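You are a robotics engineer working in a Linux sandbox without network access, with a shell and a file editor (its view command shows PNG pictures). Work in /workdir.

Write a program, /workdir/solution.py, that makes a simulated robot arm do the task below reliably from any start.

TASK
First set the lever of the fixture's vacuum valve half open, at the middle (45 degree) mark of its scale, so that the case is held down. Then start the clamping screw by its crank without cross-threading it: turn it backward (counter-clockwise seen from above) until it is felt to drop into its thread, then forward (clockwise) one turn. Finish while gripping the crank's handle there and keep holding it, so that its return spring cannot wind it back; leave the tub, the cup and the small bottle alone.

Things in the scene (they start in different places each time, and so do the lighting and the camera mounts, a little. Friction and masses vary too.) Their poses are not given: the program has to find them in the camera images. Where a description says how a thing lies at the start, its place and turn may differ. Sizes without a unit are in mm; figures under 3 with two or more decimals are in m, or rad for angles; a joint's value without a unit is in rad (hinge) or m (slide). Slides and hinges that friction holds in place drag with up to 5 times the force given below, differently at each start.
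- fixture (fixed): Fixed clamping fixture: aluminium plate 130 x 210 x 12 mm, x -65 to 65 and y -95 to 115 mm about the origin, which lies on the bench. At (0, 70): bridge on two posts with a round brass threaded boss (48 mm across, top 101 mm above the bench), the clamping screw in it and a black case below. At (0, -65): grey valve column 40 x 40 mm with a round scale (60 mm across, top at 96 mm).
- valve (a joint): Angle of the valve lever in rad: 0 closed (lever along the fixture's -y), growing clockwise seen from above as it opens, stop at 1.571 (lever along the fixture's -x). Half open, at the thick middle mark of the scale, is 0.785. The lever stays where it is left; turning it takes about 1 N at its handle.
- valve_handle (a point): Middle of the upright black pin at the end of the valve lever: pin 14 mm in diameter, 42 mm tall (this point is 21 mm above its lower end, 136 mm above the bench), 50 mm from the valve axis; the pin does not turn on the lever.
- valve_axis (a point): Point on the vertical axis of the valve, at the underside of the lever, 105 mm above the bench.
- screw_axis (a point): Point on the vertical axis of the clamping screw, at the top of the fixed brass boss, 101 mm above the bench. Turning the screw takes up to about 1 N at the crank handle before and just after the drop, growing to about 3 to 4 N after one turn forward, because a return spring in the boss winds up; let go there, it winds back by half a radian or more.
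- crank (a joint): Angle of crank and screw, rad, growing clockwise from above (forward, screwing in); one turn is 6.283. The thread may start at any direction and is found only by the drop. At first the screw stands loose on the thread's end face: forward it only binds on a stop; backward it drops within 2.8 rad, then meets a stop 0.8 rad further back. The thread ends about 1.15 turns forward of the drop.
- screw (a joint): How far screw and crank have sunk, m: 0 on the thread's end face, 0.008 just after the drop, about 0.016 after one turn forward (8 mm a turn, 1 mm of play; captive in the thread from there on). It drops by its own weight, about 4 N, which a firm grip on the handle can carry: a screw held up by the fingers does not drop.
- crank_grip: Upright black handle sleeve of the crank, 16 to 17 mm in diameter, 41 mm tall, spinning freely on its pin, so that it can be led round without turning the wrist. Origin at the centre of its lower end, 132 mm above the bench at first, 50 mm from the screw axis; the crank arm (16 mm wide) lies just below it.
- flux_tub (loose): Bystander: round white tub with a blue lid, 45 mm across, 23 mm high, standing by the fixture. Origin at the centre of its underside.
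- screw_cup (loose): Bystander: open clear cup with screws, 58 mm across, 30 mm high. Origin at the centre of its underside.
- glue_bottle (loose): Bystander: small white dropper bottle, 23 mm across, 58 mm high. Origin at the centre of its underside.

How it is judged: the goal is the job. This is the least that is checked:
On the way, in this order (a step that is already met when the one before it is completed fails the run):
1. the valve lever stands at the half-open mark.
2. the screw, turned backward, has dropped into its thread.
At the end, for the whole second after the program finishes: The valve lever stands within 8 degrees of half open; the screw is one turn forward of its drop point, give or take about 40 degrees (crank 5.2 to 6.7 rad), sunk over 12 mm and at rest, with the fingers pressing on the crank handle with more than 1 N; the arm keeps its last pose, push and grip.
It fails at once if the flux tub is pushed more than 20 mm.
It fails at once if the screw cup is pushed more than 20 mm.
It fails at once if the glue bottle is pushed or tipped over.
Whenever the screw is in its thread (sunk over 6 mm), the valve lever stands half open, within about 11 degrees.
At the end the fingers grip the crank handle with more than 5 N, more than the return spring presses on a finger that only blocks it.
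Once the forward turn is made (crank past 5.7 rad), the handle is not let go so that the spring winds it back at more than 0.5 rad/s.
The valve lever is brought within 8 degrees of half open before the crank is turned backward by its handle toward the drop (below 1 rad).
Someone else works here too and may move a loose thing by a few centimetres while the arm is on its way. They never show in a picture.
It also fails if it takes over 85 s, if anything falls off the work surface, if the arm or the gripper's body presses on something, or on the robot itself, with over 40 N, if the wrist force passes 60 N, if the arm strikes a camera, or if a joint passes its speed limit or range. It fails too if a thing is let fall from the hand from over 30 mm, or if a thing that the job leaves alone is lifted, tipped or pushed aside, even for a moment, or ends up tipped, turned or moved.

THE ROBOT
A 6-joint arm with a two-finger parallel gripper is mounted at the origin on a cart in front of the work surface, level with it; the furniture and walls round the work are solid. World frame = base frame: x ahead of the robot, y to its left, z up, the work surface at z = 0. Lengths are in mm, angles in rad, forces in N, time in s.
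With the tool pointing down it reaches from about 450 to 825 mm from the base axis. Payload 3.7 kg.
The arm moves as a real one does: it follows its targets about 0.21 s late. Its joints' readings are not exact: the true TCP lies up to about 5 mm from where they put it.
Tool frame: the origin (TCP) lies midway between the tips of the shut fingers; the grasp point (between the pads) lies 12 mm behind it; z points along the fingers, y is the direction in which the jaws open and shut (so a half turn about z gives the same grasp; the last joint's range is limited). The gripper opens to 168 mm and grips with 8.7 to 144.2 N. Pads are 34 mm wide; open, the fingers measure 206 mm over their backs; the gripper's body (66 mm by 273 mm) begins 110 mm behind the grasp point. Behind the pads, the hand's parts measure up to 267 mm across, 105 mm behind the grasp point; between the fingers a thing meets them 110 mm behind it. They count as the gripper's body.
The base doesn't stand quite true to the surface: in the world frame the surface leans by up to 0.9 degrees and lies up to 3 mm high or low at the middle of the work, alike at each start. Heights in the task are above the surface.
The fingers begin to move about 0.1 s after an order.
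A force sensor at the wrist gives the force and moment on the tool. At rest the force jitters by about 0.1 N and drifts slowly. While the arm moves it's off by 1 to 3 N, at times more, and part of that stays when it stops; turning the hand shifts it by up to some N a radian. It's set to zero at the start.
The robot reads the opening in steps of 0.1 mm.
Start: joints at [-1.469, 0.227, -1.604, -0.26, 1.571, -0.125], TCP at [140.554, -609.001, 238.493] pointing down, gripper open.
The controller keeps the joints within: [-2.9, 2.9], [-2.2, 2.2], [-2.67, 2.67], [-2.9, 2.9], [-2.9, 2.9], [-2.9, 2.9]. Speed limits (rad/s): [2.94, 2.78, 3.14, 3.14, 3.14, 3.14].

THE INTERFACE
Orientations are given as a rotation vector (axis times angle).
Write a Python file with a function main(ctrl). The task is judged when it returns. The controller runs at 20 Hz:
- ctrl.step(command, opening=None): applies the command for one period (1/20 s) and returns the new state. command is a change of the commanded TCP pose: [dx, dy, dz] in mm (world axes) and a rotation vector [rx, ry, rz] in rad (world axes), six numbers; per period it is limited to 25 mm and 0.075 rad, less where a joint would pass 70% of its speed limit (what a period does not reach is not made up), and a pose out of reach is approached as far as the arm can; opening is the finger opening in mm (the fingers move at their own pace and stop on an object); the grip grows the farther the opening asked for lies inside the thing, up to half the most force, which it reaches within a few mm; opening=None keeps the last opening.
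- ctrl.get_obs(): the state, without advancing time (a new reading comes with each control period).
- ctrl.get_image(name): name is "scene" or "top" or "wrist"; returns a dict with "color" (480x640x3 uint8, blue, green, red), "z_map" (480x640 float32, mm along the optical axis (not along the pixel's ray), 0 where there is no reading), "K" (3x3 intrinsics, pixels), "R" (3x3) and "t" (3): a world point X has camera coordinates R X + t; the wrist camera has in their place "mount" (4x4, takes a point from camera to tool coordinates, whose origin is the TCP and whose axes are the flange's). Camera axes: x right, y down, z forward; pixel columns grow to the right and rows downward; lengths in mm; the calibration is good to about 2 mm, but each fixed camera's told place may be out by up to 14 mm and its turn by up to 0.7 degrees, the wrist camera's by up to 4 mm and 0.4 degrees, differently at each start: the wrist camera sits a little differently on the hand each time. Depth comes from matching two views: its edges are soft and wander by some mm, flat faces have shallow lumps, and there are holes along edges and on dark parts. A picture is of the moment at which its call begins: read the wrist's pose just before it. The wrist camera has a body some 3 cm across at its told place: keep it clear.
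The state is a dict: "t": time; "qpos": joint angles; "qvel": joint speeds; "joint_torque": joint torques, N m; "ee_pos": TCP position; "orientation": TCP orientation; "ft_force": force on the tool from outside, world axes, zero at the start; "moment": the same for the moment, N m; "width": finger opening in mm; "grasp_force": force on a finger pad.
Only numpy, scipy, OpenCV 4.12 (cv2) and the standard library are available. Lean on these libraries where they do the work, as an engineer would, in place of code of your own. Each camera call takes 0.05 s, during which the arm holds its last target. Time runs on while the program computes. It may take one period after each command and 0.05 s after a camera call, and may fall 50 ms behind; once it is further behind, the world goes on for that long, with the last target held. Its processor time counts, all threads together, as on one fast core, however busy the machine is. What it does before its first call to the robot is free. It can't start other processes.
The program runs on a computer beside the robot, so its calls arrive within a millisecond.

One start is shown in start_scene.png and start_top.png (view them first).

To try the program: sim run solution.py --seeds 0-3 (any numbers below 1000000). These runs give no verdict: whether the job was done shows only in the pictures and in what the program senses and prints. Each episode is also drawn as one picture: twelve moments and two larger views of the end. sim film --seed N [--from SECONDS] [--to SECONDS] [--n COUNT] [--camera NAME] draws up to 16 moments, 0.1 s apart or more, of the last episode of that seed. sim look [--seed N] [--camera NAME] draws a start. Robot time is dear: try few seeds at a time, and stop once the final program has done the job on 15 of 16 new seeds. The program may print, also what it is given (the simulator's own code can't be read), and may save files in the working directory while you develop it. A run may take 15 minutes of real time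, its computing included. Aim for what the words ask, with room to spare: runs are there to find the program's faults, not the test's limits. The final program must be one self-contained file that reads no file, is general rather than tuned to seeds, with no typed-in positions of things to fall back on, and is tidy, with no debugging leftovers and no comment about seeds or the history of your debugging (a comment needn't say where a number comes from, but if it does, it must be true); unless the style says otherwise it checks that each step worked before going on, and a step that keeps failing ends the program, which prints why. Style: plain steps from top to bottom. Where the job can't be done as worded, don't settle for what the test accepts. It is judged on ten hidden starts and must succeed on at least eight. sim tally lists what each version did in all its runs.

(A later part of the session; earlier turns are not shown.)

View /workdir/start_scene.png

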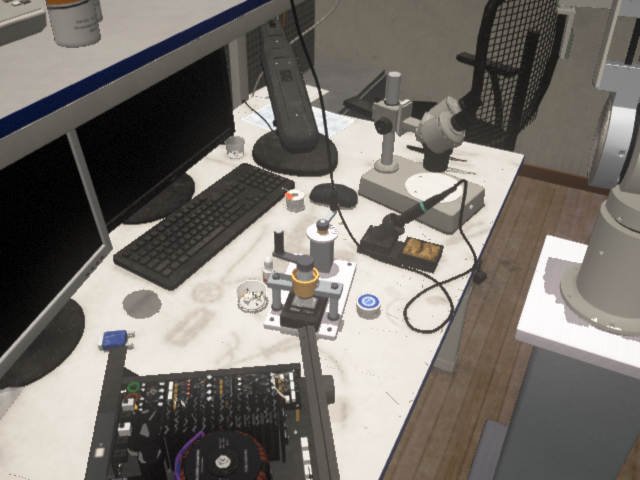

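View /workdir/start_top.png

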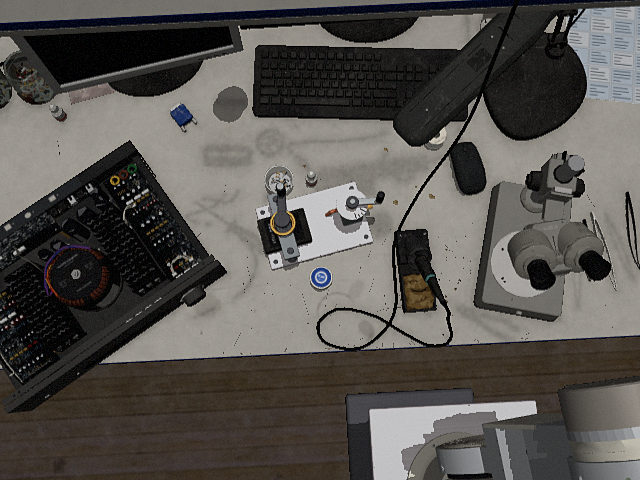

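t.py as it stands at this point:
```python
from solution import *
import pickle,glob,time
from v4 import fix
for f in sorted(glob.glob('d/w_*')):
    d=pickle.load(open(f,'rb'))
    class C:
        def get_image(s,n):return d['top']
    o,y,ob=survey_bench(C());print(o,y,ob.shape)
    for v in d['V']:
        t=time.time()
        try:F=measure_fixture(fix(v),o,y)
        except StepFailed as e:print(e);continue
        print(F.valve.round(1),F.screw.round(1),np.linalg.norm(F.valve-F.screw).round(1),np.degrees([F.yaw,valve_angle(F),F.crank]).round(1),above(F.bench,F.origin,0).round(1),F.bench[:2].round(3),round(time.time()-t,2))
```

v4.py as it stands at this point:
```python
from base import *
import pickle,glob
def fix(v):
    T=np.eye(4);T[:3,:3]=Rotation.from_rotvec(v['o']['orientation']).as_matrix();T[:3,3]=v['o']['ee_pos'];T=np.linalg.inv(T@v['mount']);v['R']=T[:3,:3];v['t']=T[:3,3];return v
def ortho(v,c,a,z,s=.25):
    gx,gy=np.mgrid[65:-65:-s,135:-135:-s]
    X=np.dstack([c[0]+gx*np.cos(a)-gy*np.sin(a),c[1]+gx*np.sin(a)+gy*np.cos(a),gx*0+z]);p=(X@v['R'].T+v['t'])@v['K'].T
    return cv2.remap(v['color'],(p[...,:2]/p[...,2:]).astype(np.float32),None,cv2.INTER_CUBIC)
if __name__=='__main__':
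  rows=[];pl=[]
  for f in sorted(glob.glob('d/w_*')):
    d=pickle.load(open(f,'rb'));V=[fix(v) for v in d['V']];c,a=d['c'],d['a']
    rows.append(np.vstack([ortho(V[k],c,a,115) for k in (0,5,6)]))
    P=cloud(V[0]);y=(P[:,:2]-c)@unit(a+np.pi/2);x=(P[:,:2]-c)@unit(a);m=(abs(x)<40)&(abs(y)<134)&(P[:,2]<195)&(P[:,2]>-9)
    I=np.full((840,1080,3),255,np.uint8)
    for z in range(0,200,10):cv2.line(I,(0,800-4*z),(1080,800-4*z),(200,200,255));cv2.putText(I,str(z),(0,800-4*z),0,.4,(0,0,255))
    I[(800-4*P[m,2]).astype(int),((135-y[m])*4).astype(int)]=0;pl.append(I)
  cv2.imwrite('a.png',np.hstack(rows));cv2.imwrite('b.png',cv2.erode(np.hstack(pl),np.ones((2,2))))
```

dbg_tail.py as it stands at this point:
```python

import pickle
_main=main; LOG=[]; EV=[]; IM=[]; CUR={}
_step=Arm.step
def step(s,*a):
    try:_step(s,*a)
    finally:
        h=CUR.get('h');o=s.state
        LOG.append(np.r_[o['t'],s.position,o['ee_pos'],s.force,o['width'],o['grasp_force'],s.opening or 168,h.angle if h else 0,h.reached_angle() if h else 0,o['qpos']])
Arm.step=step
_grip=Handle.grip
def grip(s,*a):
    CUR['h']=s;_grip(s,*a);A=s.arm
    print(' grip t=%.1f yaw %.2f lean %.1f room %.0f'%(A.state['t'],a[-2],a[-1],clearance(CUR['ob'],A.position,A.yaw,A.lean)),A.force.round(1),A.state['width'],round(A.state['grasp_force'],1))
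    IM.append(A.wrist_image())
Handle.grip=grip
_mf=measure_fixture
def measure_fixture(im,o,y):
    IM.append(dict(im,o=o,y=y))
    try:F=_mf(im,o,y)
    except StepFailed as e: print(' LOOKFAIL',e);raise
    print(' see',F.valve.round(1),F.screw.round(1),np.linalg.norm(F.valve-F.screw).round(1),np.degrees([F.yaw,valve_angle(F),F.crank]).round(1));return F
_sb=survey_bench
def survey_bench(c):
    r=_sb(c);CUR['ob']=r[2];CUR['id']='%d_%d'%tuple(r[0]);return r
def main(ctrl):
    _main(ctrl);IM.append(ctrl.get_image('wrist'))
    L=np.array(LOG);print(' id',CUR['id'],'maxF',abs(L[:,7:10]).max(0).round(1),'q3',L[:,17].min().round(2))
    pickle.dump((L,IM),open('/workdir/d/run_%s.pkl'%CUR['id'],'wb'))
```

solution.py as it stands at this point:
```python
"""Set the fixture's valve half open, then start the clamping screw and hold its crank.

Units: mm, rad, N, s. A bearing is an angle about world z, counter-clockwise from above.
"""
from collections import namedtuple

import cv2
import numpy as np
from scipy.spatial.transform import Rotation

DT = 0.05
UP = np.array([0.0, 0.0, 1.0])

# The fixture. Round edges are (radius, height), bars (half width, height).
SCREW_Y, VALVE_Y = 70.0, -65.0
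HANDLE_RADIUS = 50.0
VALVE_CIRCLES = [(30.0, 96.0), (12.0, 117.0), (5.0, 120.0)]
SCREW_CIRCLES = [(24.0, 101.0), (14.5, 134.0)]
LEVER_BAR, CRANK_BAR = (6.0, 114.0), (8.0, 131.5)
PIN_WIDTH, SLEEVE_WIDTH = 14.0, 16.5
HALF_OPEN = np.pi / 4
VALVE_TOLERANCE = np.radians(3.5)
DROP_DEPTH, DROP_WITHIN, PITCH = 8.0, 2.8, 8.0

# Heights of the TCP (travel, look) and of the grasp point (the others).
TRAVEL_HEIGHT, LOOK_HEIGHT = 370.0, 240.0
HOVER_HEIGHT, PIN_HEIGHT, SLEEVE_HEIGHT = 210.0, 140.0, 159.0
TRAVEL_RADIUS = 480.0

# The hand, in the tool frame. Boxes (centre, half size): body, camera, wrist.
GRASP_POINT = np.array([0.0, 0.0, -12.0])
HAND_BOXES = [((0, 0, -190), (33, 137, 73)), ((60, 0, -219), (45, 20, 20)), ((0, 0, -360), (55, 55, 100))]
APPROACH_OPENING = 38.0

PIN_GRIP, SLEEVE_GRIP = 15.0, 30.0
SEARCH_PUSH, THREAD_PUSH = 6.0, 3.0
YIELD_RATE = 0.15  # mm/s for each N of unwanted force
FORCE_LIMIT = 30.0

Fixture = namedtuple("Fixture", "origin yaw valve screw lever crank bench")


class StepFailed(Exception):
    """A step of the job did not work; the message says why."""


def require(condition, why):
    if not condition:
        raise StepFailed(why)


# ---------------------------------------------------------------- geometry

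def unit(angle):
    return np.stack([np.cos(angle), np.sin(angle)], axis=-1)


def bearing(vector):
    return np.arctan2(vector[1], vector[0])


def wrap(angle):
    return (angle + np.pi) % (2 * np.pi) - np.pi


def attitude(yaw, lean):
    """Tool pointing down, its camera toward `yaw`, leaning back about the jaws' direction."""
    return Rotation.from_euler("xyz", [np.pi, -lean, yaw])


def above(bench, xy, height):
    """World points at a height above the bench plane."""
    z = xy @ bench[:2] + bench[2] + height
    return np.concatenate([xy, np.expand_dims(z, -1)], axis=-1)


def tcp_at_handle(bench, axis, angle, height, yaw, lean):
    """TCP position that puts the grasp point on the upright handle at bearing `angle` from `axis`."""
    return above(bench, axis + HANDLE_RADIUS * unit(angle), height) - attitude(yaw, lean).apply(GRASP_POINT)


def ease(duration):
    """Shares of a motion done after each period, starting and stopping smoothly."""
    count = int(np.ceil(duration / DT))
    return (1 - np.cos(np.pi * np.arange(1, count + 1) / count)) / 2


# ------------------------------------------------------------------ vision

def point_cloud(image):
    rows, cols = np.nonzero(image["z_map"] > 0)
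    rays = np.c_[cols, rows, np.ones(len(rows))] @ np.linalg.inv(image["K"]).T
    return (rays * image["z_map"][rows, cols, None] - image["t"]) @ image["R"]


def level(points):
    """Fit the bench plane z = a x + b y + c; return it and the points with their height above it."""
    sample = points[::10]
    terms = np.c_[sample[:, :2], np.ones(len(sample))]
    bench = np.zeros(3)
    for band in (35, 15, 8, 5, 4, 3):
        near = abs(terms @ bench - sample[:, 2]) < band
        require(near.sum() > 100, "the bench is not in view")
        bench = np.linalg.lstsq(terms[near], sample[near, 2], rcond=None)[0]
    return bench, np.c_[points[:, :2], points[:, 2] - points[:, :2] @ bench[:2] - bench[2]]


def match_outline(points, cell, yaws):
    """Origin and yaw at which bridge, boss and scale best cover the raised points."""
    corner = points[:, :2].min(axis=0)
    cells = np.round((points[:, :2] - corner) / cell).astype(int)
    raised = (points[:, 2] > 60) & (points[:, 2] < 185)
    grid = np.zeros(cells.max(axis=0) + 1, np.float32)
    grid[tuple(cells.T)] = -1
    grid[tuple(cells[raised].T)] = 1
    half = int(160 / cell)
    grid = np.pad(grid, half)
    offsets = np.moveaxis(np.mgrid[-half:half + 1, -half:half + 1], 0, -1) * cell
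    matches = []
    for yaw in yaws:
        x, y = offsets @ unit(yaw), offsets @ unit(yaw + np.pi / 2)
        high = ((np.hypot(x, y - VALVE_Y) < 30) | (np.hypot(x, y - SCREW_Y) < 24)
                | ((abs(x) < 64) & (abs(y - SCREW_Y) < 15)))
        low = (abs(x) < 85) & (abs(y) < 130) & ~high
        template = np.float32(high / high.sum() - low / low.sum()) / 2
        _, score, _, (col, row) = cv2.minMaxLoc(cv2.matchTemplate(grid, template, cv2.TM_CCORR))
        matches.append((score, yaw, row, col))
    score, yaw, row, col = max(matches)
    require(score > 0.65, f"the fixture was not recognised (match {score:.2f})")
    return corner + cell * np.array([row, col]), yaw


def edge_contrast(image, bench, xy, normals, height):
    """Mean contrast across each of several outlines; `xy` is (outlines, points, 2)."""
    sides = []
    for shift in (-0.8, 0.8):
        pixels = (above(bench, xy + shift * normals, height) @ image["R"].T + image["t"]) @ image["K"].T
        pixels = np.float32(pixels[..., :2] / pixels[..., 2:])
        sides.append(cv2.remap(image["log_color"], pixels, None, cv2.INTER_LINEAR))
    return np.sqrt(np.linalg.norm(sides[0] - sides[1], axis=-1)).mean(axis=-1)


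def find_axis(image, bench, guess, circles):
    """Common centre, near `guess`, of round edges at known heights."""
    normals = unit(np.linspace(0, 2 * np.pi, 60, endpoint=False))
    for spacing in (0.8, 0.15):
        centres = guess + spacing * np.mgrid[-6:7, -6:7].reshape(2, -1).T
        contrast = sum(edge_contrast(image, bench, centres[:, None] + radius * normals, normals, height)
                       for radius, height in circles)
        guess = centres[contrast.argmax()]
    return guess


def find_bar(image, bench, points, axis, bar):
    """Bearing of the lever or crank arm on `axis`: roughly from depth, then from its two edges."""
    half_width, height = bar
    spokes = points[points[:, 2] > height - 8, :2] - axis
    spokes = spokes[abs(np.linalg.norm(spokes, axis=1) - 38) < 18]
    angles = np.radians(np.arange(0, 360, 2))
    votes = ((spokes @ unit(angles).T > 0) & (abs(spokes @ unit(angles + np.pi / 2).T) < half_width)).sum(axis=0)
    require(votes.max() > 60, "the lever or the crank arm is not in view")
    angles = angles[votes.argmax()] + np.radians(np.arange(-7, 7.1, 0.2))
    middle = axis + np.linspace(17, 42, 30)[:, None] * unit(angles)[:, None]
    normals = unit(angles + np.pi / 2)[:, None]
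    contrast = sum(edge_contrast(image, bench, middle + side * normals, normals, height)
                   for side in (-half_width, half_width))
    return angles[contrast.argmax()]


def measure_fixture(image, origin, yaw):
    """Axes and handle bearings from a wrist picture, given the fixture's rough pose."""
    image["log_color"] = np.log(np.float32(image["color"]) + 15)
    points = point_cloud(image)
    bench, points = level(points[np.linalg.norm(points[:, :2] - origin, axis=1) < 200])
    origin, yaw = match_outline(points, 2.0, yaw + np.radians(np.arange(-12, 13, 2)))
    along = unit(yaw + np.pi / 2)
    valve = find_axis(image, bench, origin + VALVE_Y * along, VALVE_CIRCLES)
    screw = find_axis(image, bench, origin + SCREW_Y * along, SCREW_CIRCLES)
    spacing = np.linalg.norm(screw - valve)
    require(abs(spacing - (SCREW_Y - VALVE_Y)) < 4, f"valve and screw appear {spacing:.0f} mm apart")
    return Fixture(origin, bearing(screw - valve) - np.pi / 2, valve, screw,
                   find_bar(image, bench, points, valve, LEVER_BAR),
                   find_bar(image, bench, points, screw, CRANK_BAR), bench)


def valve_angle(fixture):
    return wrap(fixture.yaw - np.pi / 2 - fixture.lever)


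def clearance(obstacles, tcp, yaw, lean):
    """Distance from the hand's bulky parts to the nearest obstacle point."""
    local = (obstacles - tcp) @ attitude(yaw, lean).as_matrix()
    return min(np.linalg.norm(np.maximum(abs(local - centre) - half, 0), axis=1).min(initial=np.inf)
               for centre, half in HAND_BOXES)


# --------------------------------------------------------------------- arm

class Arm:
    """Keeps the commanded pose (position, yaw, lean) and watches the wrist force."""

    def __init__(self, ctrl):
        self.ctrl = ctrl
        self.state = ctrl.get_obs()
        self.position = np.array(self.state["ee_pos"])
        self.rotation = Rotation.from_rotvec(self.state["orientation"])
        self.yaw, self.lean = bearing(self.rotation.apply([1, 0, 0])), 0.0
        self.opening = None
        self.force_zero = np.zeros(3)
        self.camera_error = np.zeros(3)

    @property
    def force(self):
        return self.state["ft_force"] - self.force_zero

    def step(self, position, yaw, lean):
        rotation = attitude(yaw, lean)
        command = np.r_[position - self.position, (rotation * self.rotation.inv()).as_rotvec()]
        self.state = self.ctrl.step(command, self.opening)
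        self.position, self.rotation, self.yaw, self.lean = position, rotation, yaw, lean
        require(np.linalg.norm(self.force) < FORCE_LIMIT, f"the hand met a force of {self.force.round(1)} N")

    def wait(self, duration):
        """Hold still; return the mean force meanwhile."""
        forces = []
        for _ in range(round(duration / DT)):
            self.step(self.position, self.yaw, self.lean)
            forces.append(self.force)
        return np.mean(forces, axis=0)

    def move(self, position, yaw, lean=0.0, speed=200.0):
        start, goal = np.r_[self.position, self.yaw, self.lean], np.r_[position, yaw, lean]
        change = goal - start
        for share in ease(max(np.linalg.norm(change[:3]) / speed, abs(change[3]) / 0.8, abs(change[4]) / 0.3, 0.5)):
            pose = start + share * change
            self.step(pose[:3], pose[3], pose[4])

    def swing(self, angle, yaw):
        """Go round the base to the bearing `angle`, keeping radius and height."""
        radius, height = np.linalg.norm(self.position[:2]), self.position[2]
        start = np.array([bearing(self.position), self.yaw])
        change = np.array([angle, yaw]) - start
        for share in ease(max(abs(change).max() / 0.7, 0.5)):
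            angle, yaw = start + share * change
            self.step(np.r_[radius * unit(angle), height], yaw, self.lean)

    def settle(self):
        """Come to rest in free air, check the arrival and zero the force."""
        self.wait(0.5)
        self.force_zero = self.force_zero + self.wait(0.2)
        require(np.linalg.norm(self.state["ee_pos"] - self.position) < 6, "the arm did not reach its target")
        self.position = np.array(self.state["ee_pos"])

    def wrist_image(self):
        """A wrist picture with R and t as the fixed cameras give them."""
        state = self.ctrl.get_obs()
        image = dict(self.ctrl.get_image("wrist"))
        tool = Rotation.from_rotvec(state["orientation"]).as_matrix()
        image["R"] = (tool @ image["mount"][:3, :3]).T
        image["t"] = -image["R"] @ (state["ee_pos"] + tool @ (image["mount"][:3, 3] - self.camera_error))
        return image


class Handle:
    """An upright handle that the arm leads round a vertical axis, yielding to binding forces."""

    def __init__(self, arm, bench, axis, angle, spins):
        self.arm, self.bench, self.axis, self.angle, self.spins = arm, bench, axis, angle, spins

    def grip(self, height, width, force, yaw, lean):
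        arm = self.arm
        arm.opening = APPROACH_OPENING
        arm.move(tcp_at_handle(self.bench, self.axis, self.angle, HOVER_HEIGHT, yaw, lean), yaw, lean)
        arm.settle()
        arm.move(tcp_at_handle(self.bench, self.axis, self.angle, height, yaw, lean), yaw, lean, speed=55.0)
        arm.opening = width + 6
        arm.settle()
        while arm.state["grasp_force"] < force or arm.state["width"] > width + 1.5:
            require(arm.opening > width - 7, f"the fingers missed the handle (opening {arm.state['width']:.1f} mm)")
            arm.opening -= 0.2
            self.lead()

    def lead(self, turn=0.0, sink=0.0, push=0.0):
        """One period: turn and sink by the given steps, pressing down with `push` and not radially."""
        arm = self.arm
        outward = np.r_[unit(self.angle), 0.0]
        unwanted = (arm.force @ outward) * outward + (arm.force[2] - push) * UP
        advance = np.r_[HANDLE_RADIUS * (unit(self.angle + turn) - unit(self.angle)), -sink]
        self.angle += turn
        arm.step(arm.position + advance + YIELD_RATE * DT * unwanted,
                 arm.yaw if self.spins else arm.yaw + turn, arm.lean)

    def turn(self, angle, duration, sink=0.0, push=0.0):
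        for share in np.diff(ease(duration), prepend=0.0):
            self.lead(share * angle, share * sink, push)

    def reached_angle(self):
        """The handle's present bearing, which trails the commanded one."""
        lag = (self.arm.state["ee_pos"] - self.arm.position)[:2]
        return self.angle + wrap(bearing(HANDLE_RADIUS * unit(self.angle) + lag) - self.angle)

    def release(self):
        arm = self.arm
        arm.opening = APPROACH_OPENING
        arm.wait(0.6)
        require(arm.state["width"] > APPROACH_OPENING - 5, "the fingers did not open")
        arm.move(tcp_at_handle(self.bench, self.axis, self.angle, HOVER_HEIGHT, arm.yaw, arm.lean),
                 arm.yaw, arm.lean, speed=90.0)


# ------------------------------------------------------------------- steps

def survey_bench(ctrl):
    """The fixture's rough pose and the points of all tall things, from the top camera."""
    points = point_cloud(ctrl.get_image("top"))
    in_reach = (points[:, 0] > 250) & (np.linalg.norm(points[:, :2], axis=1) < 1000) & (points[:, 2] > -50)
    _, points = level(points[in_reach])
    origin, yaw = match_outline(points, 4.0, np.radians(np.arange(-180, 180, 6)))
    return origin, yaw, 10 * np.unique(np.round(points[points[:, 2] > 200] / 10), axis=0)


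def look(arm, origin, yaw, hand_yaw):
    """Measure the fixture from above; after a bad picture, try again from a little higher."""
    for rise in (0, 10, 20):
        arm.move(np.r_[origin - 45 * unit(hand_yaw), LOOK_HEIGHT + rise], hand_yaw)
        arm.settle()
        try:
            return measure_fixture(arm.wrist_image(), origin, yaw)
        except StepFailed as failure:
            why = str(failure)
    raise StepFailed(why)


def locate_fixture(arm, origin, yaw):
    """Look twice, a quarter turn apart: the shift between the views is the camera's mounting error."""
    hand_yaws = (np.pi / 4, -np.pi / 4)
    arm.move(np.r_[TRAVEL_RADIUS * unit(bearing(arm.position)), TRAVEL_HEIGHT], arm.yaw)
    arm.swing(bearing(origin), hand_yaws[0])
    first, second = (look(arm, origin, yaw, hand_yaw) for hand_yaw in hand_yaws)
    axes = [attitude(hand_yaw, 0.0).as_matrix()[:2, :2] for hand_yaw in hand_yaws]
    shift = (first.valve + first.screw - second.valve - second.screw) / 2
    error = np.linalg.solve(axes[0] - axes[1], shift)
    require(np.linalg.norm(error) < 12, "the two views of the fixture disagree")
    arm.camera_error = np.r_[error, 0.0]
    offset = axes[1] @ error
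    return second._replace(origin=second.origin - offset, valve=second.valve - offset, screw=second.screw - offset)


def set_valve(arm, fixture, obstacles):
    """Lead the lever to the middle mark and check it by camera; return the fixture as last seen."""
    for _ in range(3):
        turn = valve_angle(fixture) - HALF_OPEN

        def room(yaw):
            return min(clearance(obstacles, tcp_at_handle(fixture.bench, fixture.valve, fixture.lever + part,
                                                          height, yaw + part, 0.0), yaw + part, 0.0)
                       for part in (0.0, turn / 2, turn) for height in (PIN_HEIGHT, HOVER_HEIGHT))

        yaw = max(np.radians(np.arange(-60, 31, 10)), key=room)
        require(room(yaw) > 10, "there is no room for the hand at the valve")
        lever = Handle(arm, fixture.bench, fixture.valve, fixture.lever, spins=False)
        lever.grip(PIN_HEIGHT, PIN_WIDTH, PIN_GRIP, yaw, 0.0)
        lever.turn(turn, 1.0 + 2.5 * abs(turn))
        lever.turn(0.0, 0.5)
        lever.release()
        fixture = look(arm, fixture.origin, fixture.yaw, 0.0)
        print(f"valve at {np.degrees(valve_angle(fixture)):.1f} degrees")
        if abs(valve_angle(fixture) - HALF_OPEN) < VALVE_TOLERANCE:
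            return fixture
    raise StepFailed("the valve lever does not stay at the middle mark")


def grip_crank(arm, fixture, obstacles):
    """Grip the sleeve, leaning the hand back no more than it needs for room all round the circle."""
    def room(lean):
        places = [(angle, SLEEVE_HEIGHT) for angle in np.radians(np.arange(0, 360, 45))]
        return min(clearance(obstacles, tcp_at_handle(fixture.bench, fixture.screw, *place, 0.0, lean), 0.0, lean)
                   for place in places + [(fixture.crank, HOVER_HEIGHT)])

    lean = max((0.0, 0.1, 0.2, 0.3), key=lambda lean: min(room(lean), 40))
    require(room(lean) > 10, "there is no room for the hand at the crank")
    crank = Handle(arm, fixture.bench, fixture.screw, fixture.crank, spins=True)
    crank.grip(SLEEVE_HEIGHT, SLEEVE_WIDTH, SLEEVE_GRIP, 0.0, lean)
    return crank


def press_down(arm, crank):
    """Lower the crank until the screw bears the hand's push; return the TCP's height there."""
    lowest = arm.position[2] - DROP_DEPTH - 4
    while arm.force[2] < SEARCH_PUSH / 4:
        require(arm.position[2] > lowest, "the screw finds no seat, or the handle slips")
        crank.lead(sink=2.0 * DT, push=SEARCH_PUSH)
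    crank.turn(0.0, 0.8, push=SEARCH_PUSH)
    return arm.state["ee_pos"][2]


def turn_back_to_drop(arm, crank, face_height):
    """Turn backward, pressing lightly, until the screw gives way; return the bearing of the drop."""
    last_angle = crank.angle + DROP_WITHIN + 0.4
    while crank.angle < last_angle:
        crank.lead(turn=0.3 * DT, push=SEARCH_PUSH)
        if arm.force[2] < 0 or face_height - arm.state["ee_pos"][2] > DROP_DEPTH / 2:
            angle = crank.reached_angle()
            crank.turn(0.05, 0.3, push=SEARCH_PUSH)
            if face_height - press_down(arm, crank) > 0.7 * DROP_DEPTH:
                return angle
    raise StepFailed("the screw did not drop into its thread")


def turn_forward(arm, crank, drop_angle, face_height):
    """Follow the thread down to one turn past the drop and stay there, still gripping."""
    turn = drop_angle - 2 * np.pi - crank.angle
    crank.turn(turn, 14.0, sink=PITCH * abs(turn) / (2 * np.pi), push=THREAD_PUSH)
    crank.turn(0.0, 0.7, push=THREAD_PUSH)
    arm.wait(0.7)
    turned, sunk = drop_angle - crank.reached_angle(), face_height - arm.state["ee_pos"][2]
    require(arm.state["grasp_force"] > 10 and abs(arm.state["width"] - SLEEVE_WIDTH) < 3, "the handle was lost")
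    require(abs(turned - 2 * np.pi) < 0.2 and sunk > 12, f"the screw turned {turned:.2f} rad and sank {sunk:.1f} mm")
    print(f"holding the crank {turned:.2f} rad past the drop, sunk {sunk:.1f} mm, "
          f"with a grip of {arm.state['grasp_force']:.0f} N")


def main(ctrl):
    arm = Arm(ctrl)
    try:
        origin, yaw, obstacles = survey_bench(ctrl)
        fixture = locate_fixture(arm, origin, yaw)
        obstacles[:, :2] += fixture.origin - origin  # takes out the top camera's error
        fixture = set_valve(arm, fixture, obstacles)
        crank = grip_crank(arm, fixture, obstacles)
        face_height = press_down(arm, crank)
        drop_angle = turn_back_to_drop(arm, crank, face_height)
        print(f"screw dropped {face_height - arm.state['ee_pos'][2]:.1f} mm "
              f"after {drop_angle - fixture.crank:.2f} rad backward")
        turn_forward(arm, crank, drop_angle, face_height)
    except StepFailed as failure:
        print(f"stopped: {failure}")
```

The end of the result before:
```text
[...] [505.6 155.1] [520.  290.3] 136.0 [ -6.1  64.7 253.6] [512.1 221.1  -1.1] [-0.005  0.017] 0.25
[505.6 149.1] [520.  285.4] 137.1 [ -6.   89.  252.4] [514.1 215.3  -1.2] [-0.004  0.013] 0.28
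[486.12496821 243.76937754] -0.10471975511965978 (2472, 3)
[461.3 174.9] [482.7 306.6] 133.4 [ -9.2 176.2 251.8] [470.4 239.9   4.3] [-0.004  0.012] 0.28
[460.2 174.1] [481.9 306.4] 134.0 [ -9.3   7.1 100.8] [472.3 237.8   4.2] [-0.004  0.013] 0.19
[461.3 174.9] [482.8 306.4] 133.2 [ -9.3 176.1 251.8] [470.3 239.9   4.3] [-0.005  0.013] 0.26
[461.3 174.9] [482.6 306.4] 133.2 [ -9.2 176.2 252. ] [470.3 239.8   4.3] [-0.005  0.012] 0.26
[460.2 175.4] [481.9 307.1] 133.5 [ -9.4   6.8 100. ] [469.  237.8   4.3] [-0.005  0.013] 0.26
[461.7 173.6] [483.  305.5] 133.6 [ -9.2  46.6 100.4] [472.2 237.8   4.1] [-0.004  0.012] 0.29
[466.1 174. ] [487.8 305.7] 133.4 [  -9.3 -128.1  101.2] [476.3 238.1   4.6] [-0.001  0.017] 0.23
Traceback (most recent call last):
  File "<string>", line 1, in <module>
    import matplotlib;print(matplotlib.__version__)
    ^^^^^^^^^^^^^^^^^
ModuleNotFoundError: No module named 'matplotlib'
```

```bash
cd /workdir; python3 - <<'E'
s=open('solution.py').read()
s=s.replace("points[points[:, 2] > height - 8, :2] - axis","points[(points[:, 2] > height - 8) & (points[:, 2] < FIXTURE_TOP), :2] - axis")
s=s.replace("(points[:, 2] < 185)","(points[:, 2] < FIXTURE_TOP)").replace("HANDLE_RADIUS = 50.0\n","HANDLE_RADIUS = 50.0\nFIXTURE_TOP = 185.0\n")
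open('solution.py','w').write(s)
E
python3 t.py; cat solution.py dbg_tail.py > dbg.py; sim run dbg.py --seeds 1
cat > pl.py <<'E'
import pickle,sys,cv2,numpy as np,glob,os
fs=['d/run_%s.pkl'%a for a in sys.argv[1:]] or [max(glob.glob('d/run_*'),key=os.path.getmtime)]
out=[]
for f in fs:
    L,IM=pickle.load(open(f,'rb'));L=L[L[:,0]>11];t=L[:,0];a=L[:,14]
    fr=L[:,7]*np.cos(a)+L[:,8]*np.sin(a);ft=-L[:,7]*np.sin(a)+L[:,8]*np.cos(a)
    for name,ys,lo,hi,st in[('Fr blue,Ft green,Fz red',[fr,ft,L[:,9]],-12,16,4),('z cmd/meas',[L[:,3],L[:,6]],120,160,5),('width,grip,order',[L[:,10],L[:,11],L[:,12]],0,70,10),('angle',[L[:,13],a],-6,10,2)]:
        H=300 if len(fs)==1 else 230;W=1800 if len(fs)==1 else 950
        I=np.full((H,W,3),255,np.uint8);X=lambda t_:(t_-t[0])/(t[-1]-t[0])*(W-1);Y=lambda y:(hi-y)/(hi-lo)*(H-1)
        for y in np.arange(lo,hi,st):cv2.line(I,(0,int(Y(y))),(W,int(Y(y))),(215,)*3);cv2.putText(I,str(y),(0,int(Y(y))),0,.4,(0,0,0))
        for x in range(12,int(t[-1]),2):cv2.line(I,(int(X(x)),0),(int(X(x)),H),(215,)*3);cv2.putText(I,str(x),(int(X(x)),H-3),0,.4,(0,0,0))
        for y,c in zip(ys,[(255,0,0),(0,150,0),(0,0,255)]):cv2.polylines(I,[np.int32(np.c_[X(t),Y(y)])],False,c)
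        cv2.putText(I,name,(40,14),0,.5,(0,0,0));out.append(I)
cv2.imwrite('a.png',np.hstack([np.vstack(out[k:k+4]) for k in range(0,len(out),4)]))
E
python3 pl.py
```

View /workdir/a.png

```text
[510.03424823 237.02521255] -0.10471975511965978 (2327, 3)
[504.7 154.6] [519.2 290.6] 136.8 [ -6.1  15.1 254. ] [512.2 221.1  -1.4] [-0.005  0.018] 0.19
[505.2 153.8] [519.7 289.9] 136.9 [ -6.   13.6 252.6] [512.3 221.1  -1.6] [-0.005  0.017] 0.14
[504.6 154.5] [519.  290.7] 136.9 [ -6.  15. 254.] [512.7 221.1  -1.4] [-0.005  0.017] 0.14
[504.7 154.6] [519.1 290.5] 136.7 [ -6.1  14.7 253.8] [512.1 221.2  -1.4] [-0.005  0.017] 0.14
[504.2 153.3] [518.7 289.5] 136.9 [ -6.1  14.7 253.2] [511.5 219.1  -1.6] [-0.005  0.018] 0.19
[505.6 155.1] [520.  290.3] 136.0 [ -6.1  12.1 253.6] [512.1 221.1  -1.1] [-0.005  0.017] 0.19
[505.6 149.1] [520.  285.4] 137.1 [ -6.   13.4 252.4] [514.1 215.3  -1.2] [-0.004  0.013] 0.16
[486.12496821 243.76937754] -0.10471975511965978 (2472, 3)
[461.3 174.9] [482.7 306.6] 133.4 [-9.2  5.2 99.6] [470.4 239.9   4.3] [-0.004  0.012] 0.12
[460.2 174.1] [481.9 306.4] 134.0 [ -9.3   7.1 100.8] [472.3 237.8   4.2] [-0.004  0.013] 0.14
[461.3 174.9] [482.8 306.4] 133.2 [-9.3  5.1 99.8] [470.3 239.9   4.3] [-0.005  0.013] 0.13
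[461.3 174.9] [482.6 306.4] 133.2 [-9.2  5.2 99.6] [470.3 239.8   4.3] [-0.005  0.012] 0.16
[460.2 175.4] [481.9 307.1] 133.5 [ -9.4   6.8 100. ] [469.  237.8   4.3] [-0.005  0.013] 0.17
[461.7 173.6] [483.  305.5] 133.6 [ -9.2   8.2 100.4] [472.2 237.8   4.1] [-0.004  0.012] 0.18
[466.1 174. ] [487.8 305.7] 133.4 [ -9.3   6.5 101.2] [476.3 238.1   4.6] [-0.001  0.017] 0.18
seed 1: ran (50.2 s, 0.3 s of it while the program computed)
  peaks (forces smoothed over 0.04 s; joint_speed as a share of its limit): {'wrist_N': 9.92, 'joint_speed': 0.51}
  printed:
     see [503.2 153.2] [517.4 288.3] 135.8 [ -6.   14.8 253.6]
     see [506.7 155.5] [521.1 291.3] 136.6 [ -6.1  12.5 253.8]
     grip t=14.0 yaw 0.00 lean 0.0 room 77 [ 0.7  1.9 -0. ] 13.724 19.1
     see [506.4 152.6] [520.8 288.4] 136.6 [ -6.   44.2 254.2]
    valve at 44.2 degrees
     grip t=24.8 yaw 0.00 lean 0.0 room 73 [ 0.3 -4.   2. ] 16.060000000000002 33.1
    screw dropped 7.9 mm after 1.31 rad backward
    holding the crank 6.28 rad past the drop, sunk 15.8 mm, with a grip of 45 N
     id 510_236 maxF [5.1 8.  9.5] q3 -2.27
seed 1 drawn, picture: /workdir/pics/film_7_1.png
1 run
```

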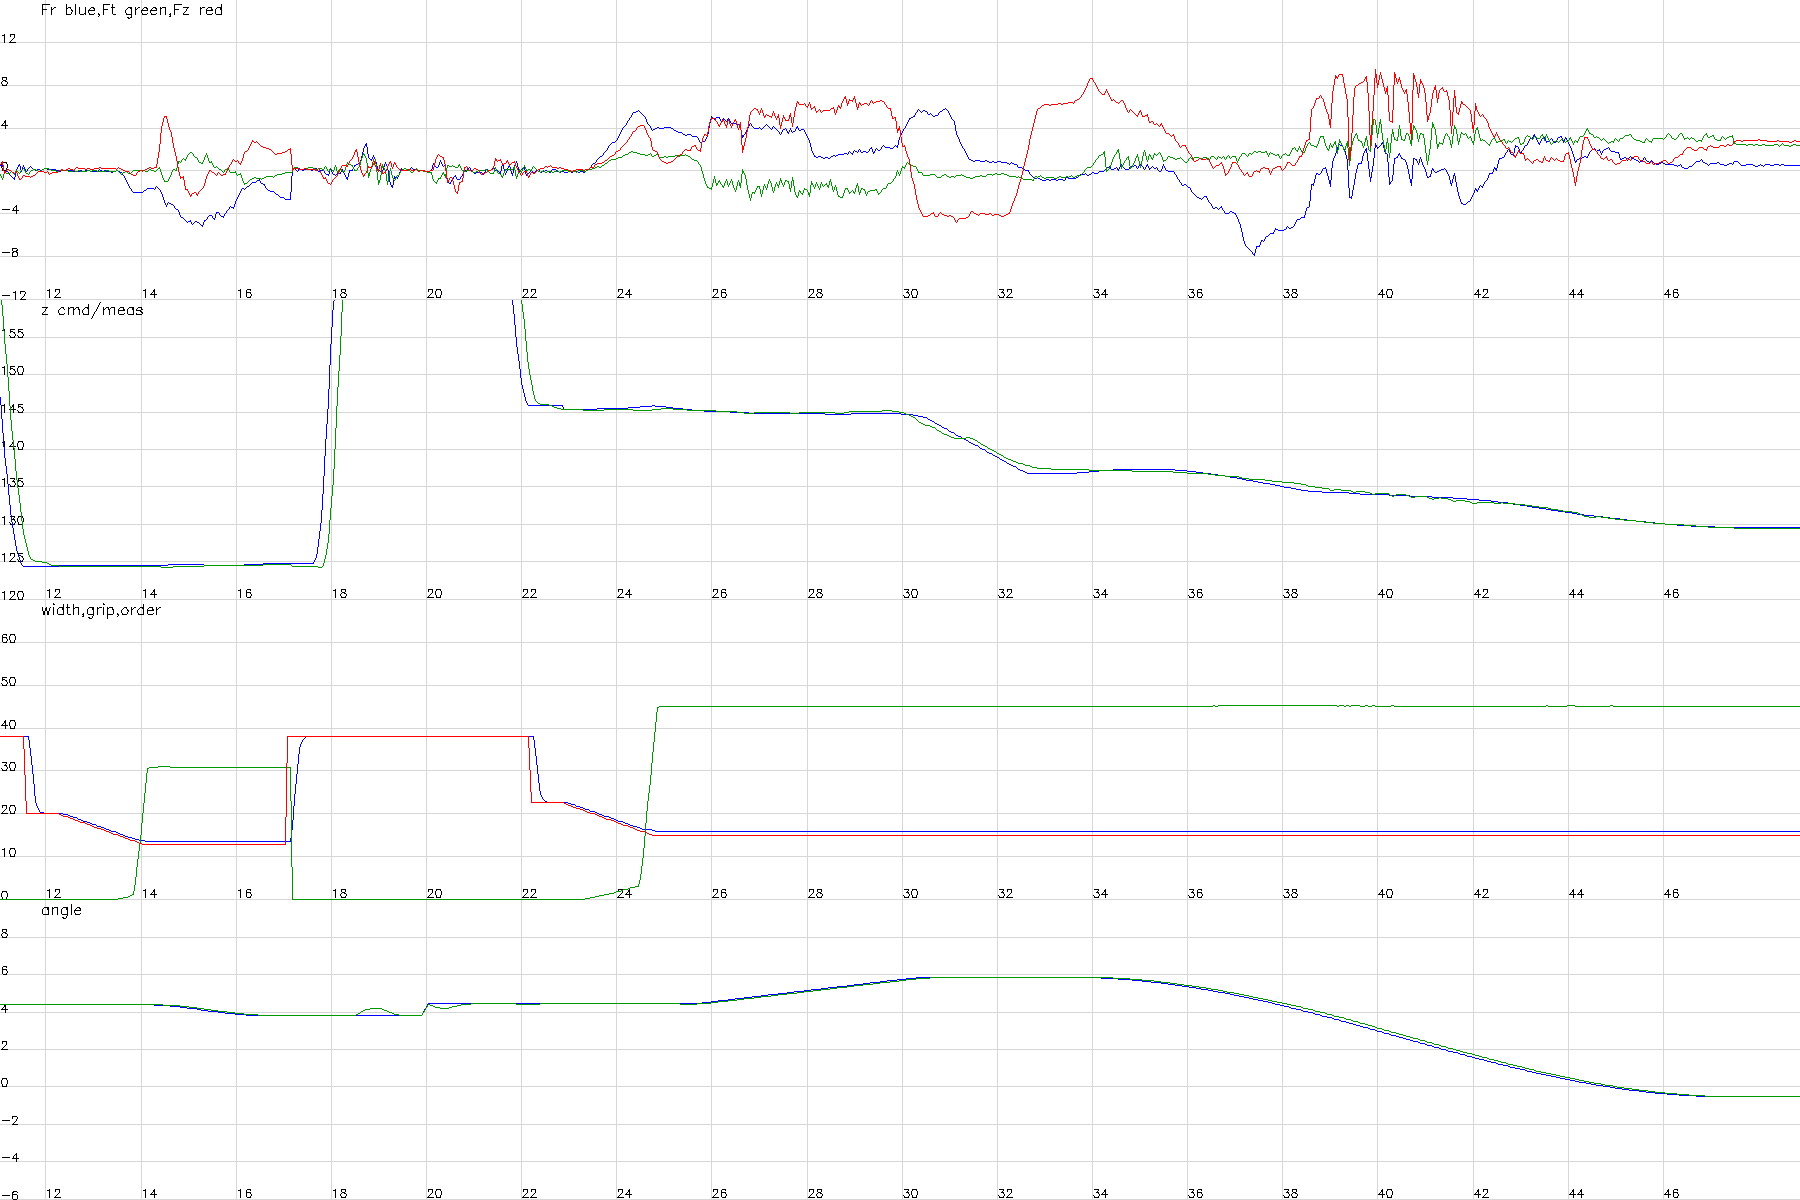

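```bash
cd /workdir; cat > t2.py <<'E'
import solution as S
from solution import *
import pickle,glob
from v4 import fix
for f in sorted(glob.glob('d/w_*')):
    d=pickle.load(open(f,'rb'))
    class C:
        def get_image(s,n):return d['top']
    o,y,ob=survey_bench(C())
    for v in d['V'][:2]+d['V'][4:]:
        F=measure_fixture(fix(v),o,y);n=unit(np.linspace(0,6.28,60));r=[]
        for ax,cs in((F.valve,VALVE_CIRCLES),(F.screw,SCREW_CIRCLES)):
            for R,h in cs:
                rs=R+np.arange(-2,2,.1);r.append(rs[edge_contrast(v,F.bench,ax+rs[:,None,None]*n,n,h).argmax()])
        for ax,a,(w,h) in((F.valve,F.lever,LEVER_BAR),(F.screw,F.crank,CRANK_BAR)):
            for s in(-1,1):
                ws=s*(w+np.arange(-2.5,2.5,.1));n=unit(a+np.pi/2);r.append(ws[edge_contrast(v,F.bench,ax+np.linspace(17,42,30)[:,None]*unit(a)+ws[:,None,None]*n,n,h).argmax()])
        print(np.round(r,1))
    P=point_cloud(d['V'][5]);P=P[(P[:,0]>520)&(P[:,1]<90)&(P[:,2]>50)&(P[:,2]<190)]
    print([np.median(P[abs(P[:,2]-z)<8],0).round() for z in range(60,190,25)])
ob[:,:2]+=F.origin-o
K=np.array([(676,-47,399),(657,-40,350),(620,-21,294),(596,-6,233),(575,14,160),(543,46,93),(506,70,45)],float)
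K=np.vstack([np.linspace(a,b,12) for a,b in zip(K,K[1:])]);B=list(HAND_BOXES);b=np.zeros(3)
for x in(460,520,580):
  for y in(195,230,270):
    r=[]
    for a in np.radians([-40,-15,5,25]):
        v=np.array([x,y])-65*unit(a+np.pi/2);l=a-np.pi/2-.1;turn=-.69
        def room(yaw,ob=ob):return min(clearance(ob,tcp_at_handle(b,v,l+p,h,yaw+p,0),yaw+p,0) for p in(0,turn/2,turn) for h in(140,210))
        S.HAND_BOXES=B;yaw=max(np.radians(np.arange(-60,31,10)),key=room);m=room(yaw)
        S.HAND_BOXES=B+[((0,0,-60),(17,42,60))];r.append((round(np.degrees(yaw)),round(m),round(room(yaw,K))))
    print(x,y,r)
E
python3 t2.py
```

View /workdir/pics/film_7_1.png

```text
[29.8 12.   4.8 24.3 16.4 -5.1  5.9 -8.   8.1]
[30.  11.6  4.8 24.2 14.2 -5.8  4.7 -7.9  7.9]
[30.1 11.5  4.8 24.1 14.2 -6.   5.9 -7.8  7.8]
[ 30.   12.    4.8  24.4  14.3  -6.    3.9 -10.4   8.1]
[30.3 11.5  4.8 24.1 14.6 -6.1  6.  -8.1  8. ]
[array([564.,  29.,  60.]), array([575.,  17.,  85.]), array([584.,   9., 109.]), array([588.,   5., 128.]), array([nan, nan, nan]), array([nan, nan, nan])]
[30.1 11.9  5.  24.1 14.3 -8.3  3.8 -7.6  7.7]
[29.9 12.   4.9 24.  14.8 -4.7  6.1 -7.5  7.5]
[29.8 12.2  4.9 23.8 14.6 -6.4  6.1 -7.7  7.6]
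[29.6 11.6  4.9 23.4 14.3 -3.8  5.9 -7.6  7.5]
[30.1 11.9  5.  23.9 14.4 -6.   6.  -7.7  7.6]
[array([555.,  32.,  61.]), array([564.,  24.,  79.]), array([nan, nan, nan]), array([nan, nan, nan]), array([nan, nan, nan]), array([nan, nan, nan])]
460 195 [(-50, 106, 128), (-50, 66, 91), (30, 48, 39), (-10, 61, 42)]
460 230 [(-50, 125, 146), (-40, 83, 113), (-20, 78, 83), (-20, 78, 60)]
460 270 [(-40, 158, 173), (-40, 121, 132), (-10, 107, 94), (-30, 91, 89)]
520 195 [(30, 76, 59), (20, 62, 41), (-10, 46, 23), (-20, 16, 15)]
520 230 [(-10, 101, 102), (-20, 89, 70), (-20, 57, 44), (-30, 32, 45)]
520 270 [(-10, 132, 122), (-30, 98, 94), (-30, 79, 76), (-30, 50, 79)]
580 195 [(-20, 76, 55), (-20, 30, 14), (-20, 5, 10), (-60, 0, 16)]
580 230 [(-30, 87, 77), (-30, 45, 43), (-40, 14, 43), (-60, 0, 47)]
580 270 [(-20, 101, 103), (-30, 62, 78), (-30, 27, 58), (-20, 1, 33)]
numpy/_core/fromnumeric.py:3860: RuntimeWarning: Mean of empty slice.
  return _methods._mean(a, axis=axis, dtype=dtype,
numpy/_core/_methods.py:136: RuntimeWarning: invalid value encountered in divide
  ret = um.true_divide(
```

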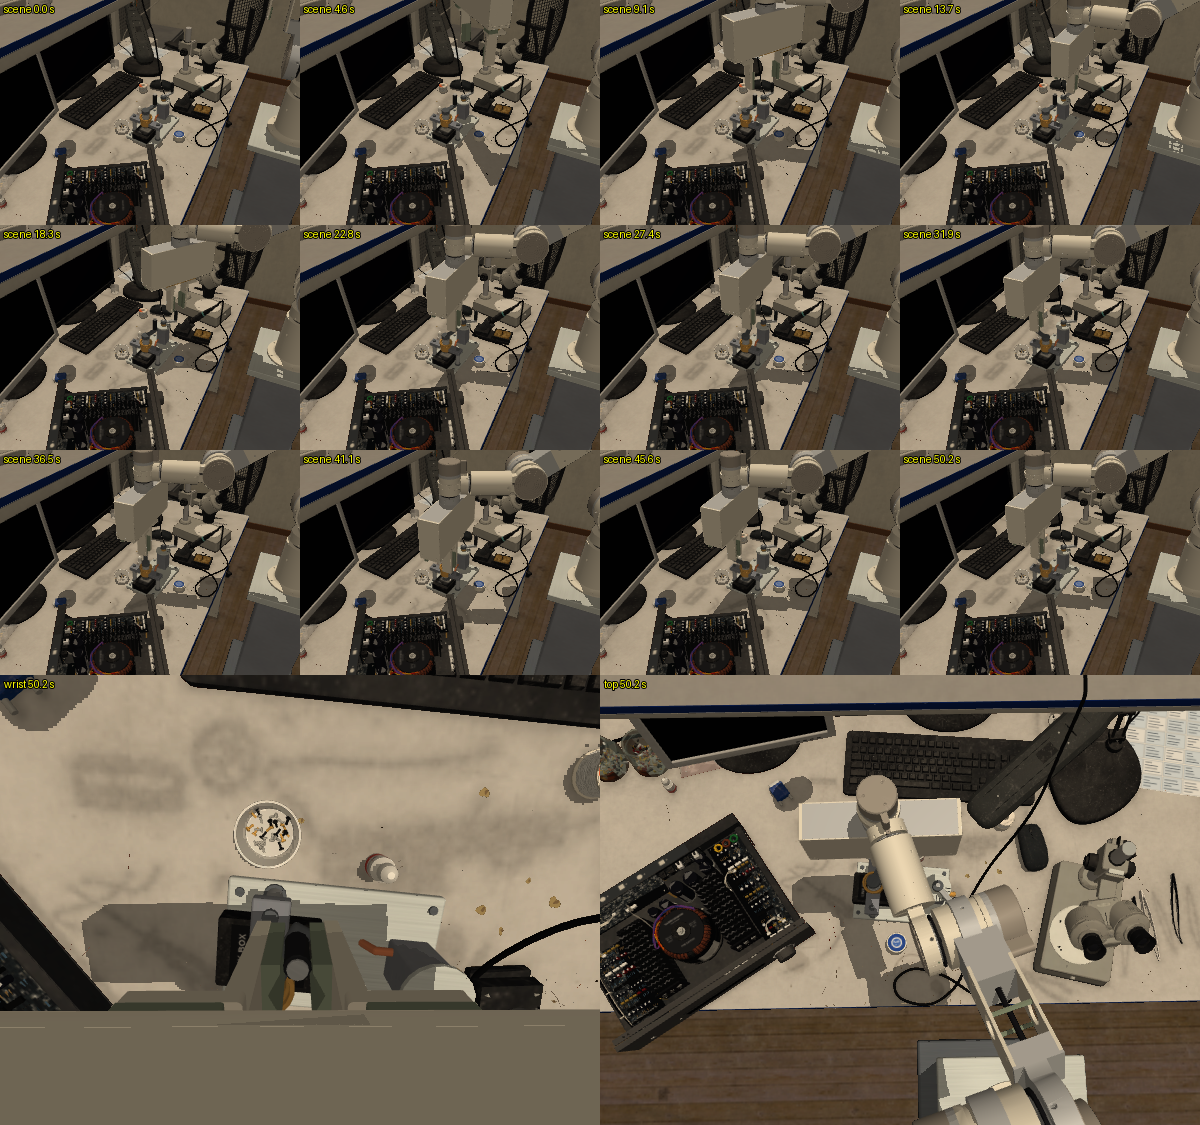

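```bash
cd /workdir; python3 - <<'E'
s=open('solution.py').read()
s=s.replace("(6.0, 114.0)","(5.0, 114.0)")
s=s.replace('''        arm.opening = width + 6
        arm.settle()
''','''        arm.settle()
        arm.opening = width + 9
''')
a=s.index("\n        def room(yaw):");b=s.index("        lever = Handle(")
s=s[:a]+'''        stations = [(fixture.lever + part, height, part)
                    for part in (0.0, turn / 2, turn) for height in (PIN_HEIGHT, HOVER_HEIGHT)]
        yaw, lean = choose_attitude(obstacles, fixture.bench, fixture.valve, stations)
'''+s[b:]
s=s.replace("PIN_GRIP, yaw, 0.0)","PIN_GRIP, yaw, lean)").replace("SLEEVE_GRIP, 0.0, lean)","SLEEVE_GRIP, yaw, lean)")
a=s.index('    """Grip the sleeve, leaning');b=s.index("    crank = Handle(")
s=s[:a]+'''    """Grip the sleeve with the hand held so that it has room all round the circle."""
    stations = [(angle, height, 0.0) for angle in np.radians(np.arange(0, 360, 45))
                for height in (SLEEVE_HEIGHT, SLEEVE_HEIGHT - DROP_DEPTH - PITCH)]
    stations.append((fixture.crank, HOVER_HEIGHT, 0.0))
    yaw, lean = choose_attitude(obstacles, fixture.bench, fixture.screw, stations)
'''+s[b:]
s=s.replace('''

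# --------------------------------------------------------------------- arm''','''

def choose_attitude(obstacles, bench, axis, stations):
    """The hand's yaw and least lean that leave room at all stations (handle bearing, height, hand's turn)."""
    options = []
    for lean in (0.0, 0.1, 0.2, 0.3):
        for yaw in np.radians([-10, -20, 0, -30, 10, -40, 20, -50]):
            room = min(clearance(obstacles, tcp_at_handle(bench, axis, angle, height, yaw + turn, lean),
                                 yaw + turn, lean) for angle, height, turn in stations)
            if room > AMPLE_ROOM:
                return yaw, lean
            options.append((room, yaw, lean))
    room, yaw, lean = max(options)
    require(room > LEAST_ROOM, "there is no room for the hand at the handle")
    return yaw, lean


# --------------------------------------------------------------------- arm''')
s=s.replace("APPROACH_OPENING = 38.0\n","APPROACH_OPENING = 38.0\nAMPLE_ROOM, LEAST_ROOM = 40.0, 8.0\n")
open('solution.py','w').write(s)
E
python3 t.py | cut -c1-60; cat solution.py dbg_tail.py > dbg.py; sim run dbg.py --seeds 8-9; sim run dbg.py --seeds 12;  sim run dbg.py --seeds 3
```

```text
[510.03424823 237.02521255] -0.10471975511965978 (2327, 3)
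[504.7 154.6] [519.2 290.6] 136.8 [ -6.1  13.9 254. ] [512.2
[505.2 153.8] [519.7 289.9] 136.9 [ -6.   14.8 252.6] [512.3
[504.6 154.5] [519.  290.7] 136.9 [ -6.   13.8 254. ] [512.7
[504.7 154.6] [519.1 290.5] 136.7 [ -6.1  13.7 253.8] [512.1
[504.2 153.3] [518.7 289.5] 136.9 [ -6.1  13.7 253.2] [511.5
[505.6 155.1] [520.  290.3] 136.0 [ -6.1  13.9 253.6] [512.1
[505.6 149.1] [520.  285.4] 137.1 [ -6.   15.4 252.4] [514.1
[486.12496821 243.76937754] -0.10471975511965978 (2472, 3)
[461.3 174.9] [482.7 306.6] 133.4 [-9.2  7.2 99.6] [470.4 23
[460.2 174.1] [481.9 306.4] 134.0 [ -9.3   6.3 100.8] [472.3
[461.3 174.9] [482.8 306.4] 133.2 [-9.3  7.1 99.8] [470.3 23
[461.3 174.9] [482.6 306.4] 133.2 [-9.2  7.2 99.6] [470.3 23
[460.2 175.4] [481.9 307.1] 133.5 [ -9.4   5.4 100. ] [469. 
[461.7 173.6] [483.  305.5] 133.6 [ -9.2   6.  100.4] [472.2
[466.1 174. ] [487.8 305.7] 133.4 [ -9.3   6.3 101.2] [476.3
seed 8: ran (50.98 s, 0.28 s of it while the program computed)
  peaks (forces smoothed over 0.04 s; joint_speed as a share of its limit): {'wrist_N': 11.14, 'joint_speed': 0.5}
  printed:
     see [488.3 190.9] [457.1 320.7] 133.5 [ 13.5  19.1 274.4]
     see [488.3 190.9] [457.5 320.9] 133.6 [ 13.3  17.5 273.4]
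     grip t=14.6 yaw -0.17 lean 0.0 room 92 [-1.9 -4.2  2.9] 13.724 19.5
     see [488.  190.7] [458.6 318.9] 131.5 [ 13.   44.4 272.2]
    valve at 44.4 degrees
     grip t=25.9 yaw -0.17 lean 0.0 room 144 [ 0.6  5.1 -0.6] 16.060000000000002 33.2
    screw dropped 7.3 mm after 1.06 rad backward
    holding the crank 6.29 rad past the drop, sunk 15.3 mm, with a grip of 45 N
     id 474_243 maxF [ 4.8  5.1 10.4] q3 -2.25
seed 9: ran (56.27 s, 0.37 s of it while the program computed)
  peaks (forces smoothed over 0.04 s; joint_speed as a share of its limit): {'wrist_N': 11.14, 'joint_speed': 0.41}
  printed:
     see [608.8 197.5] [546.8 316.7] 134.4 [27.5  6.5 52.8]
     see [605.4 195.2] [543.6 314.5] 134.4 [27.4  6.2 52.6]
     grip t=15.1 yaw -0.35 lean 0.3 room 16 [ 1.5  0.6 -0.5] 13.724 19.7
     see [605.8 197.8] [544.3 316.9] 134.0 [27.3 44.1 53.4]
    valve at 44.1 degrees
     grip t=27.5 yaw -0.17 lean 0.0 room 64 [-0.   0.4 -0.1] 16.060000000000002 33.2
    screw dropped 8.1 mm after 2.20 rad backward
    holding the crank 6.28 rad past the drop, sunk 16.0 mm, with a grip of 45 N
     id 594_263 maxF [6.3 6.1 9.9] q3 -2.03
seed 8 drawn, picture: /workdir/pics/film_9_8.png
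seed 9 drawn, picture: /workdir/pics/film_9_9.png
2 run
seed 12: ran (56.77 s, 0.42 s of it while the program computed)
  peaks (forces smoothed over 0.04 s; joint_speed as a share of its limit): {'wrist_N': 18.51, 'joint_speed': 0.46}
  printed:
     see [521.9 159.9] [604.3 267.7] 135.7 [-37.4  13.4  48.2]
     see [522.7 158.3] [605.  265.9] 135.5 [-37.4  13.8  47.2]
     grip t=14.7 yaw -0.17 lean 0.0 room 83 [-6.7 -4.7  8.3] 13.724 19.5
     see [522.  158.9] [603.9 266.3] 135.1 [-37.4  42.4  47.6]
    valve at 42.4 degrees
     grip t=26.9 yaw -0.52 lean 0.3 room 56 [-0.7 -0.9 -0.1] 16.060000000000002 33.5
    screw dropped 7.9 mm after 2.49 rad backward
    holding the crank 6.28 rad past the drop, sunk 15.9 mm, with a grip of 46 N
     id 566_219 maxF [15.5  5.3 14.3] q3 -2.23
seed 12 drawn, picture: /workdir/pics/film_10_12.png
1 run
seed 3: ran (57.35 s, 0.3 s of it while the program computed)
  peaks (forces smoothed over 0.04 s; joint_speed as a share of its limit): {'wrist_N': 9.93, 'joint_speed': 0.48}
  printed:
     see [511.7 143.4] [560.6 267.8] 133.7 [-21.5   1.5  77.4]
     see [511.8 142.3] [560.9 264.2] 131.4 [-21.9  -0.1  79. ]
     grip t=14.6 yaw -0.17 lean 0.0 room 60 [-2.  -4.1  1.3] 13.724 19.5
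     see [510. 143.] [559.2 267.1] 133.5 [-21.6  45.2  77.8]
    valve at 45.2 degrees
     grip t=27.4 yaw -0.35 lean 0.1 room 84 [ 0.1  1.  -0.5] 16.060000000000002 32.9
    screw dropped 8.7 mm after 2.52 rad backward
    holding the crank 6.28 rad past the drop, sunk 16.6 mm, with a grip of 45 N
     id 538_192 maxF [7.2 6.4 9.2] q3 -2.27
seed 3 drawn, picture: /workdir/pics/film_11_3.png
1 run
```

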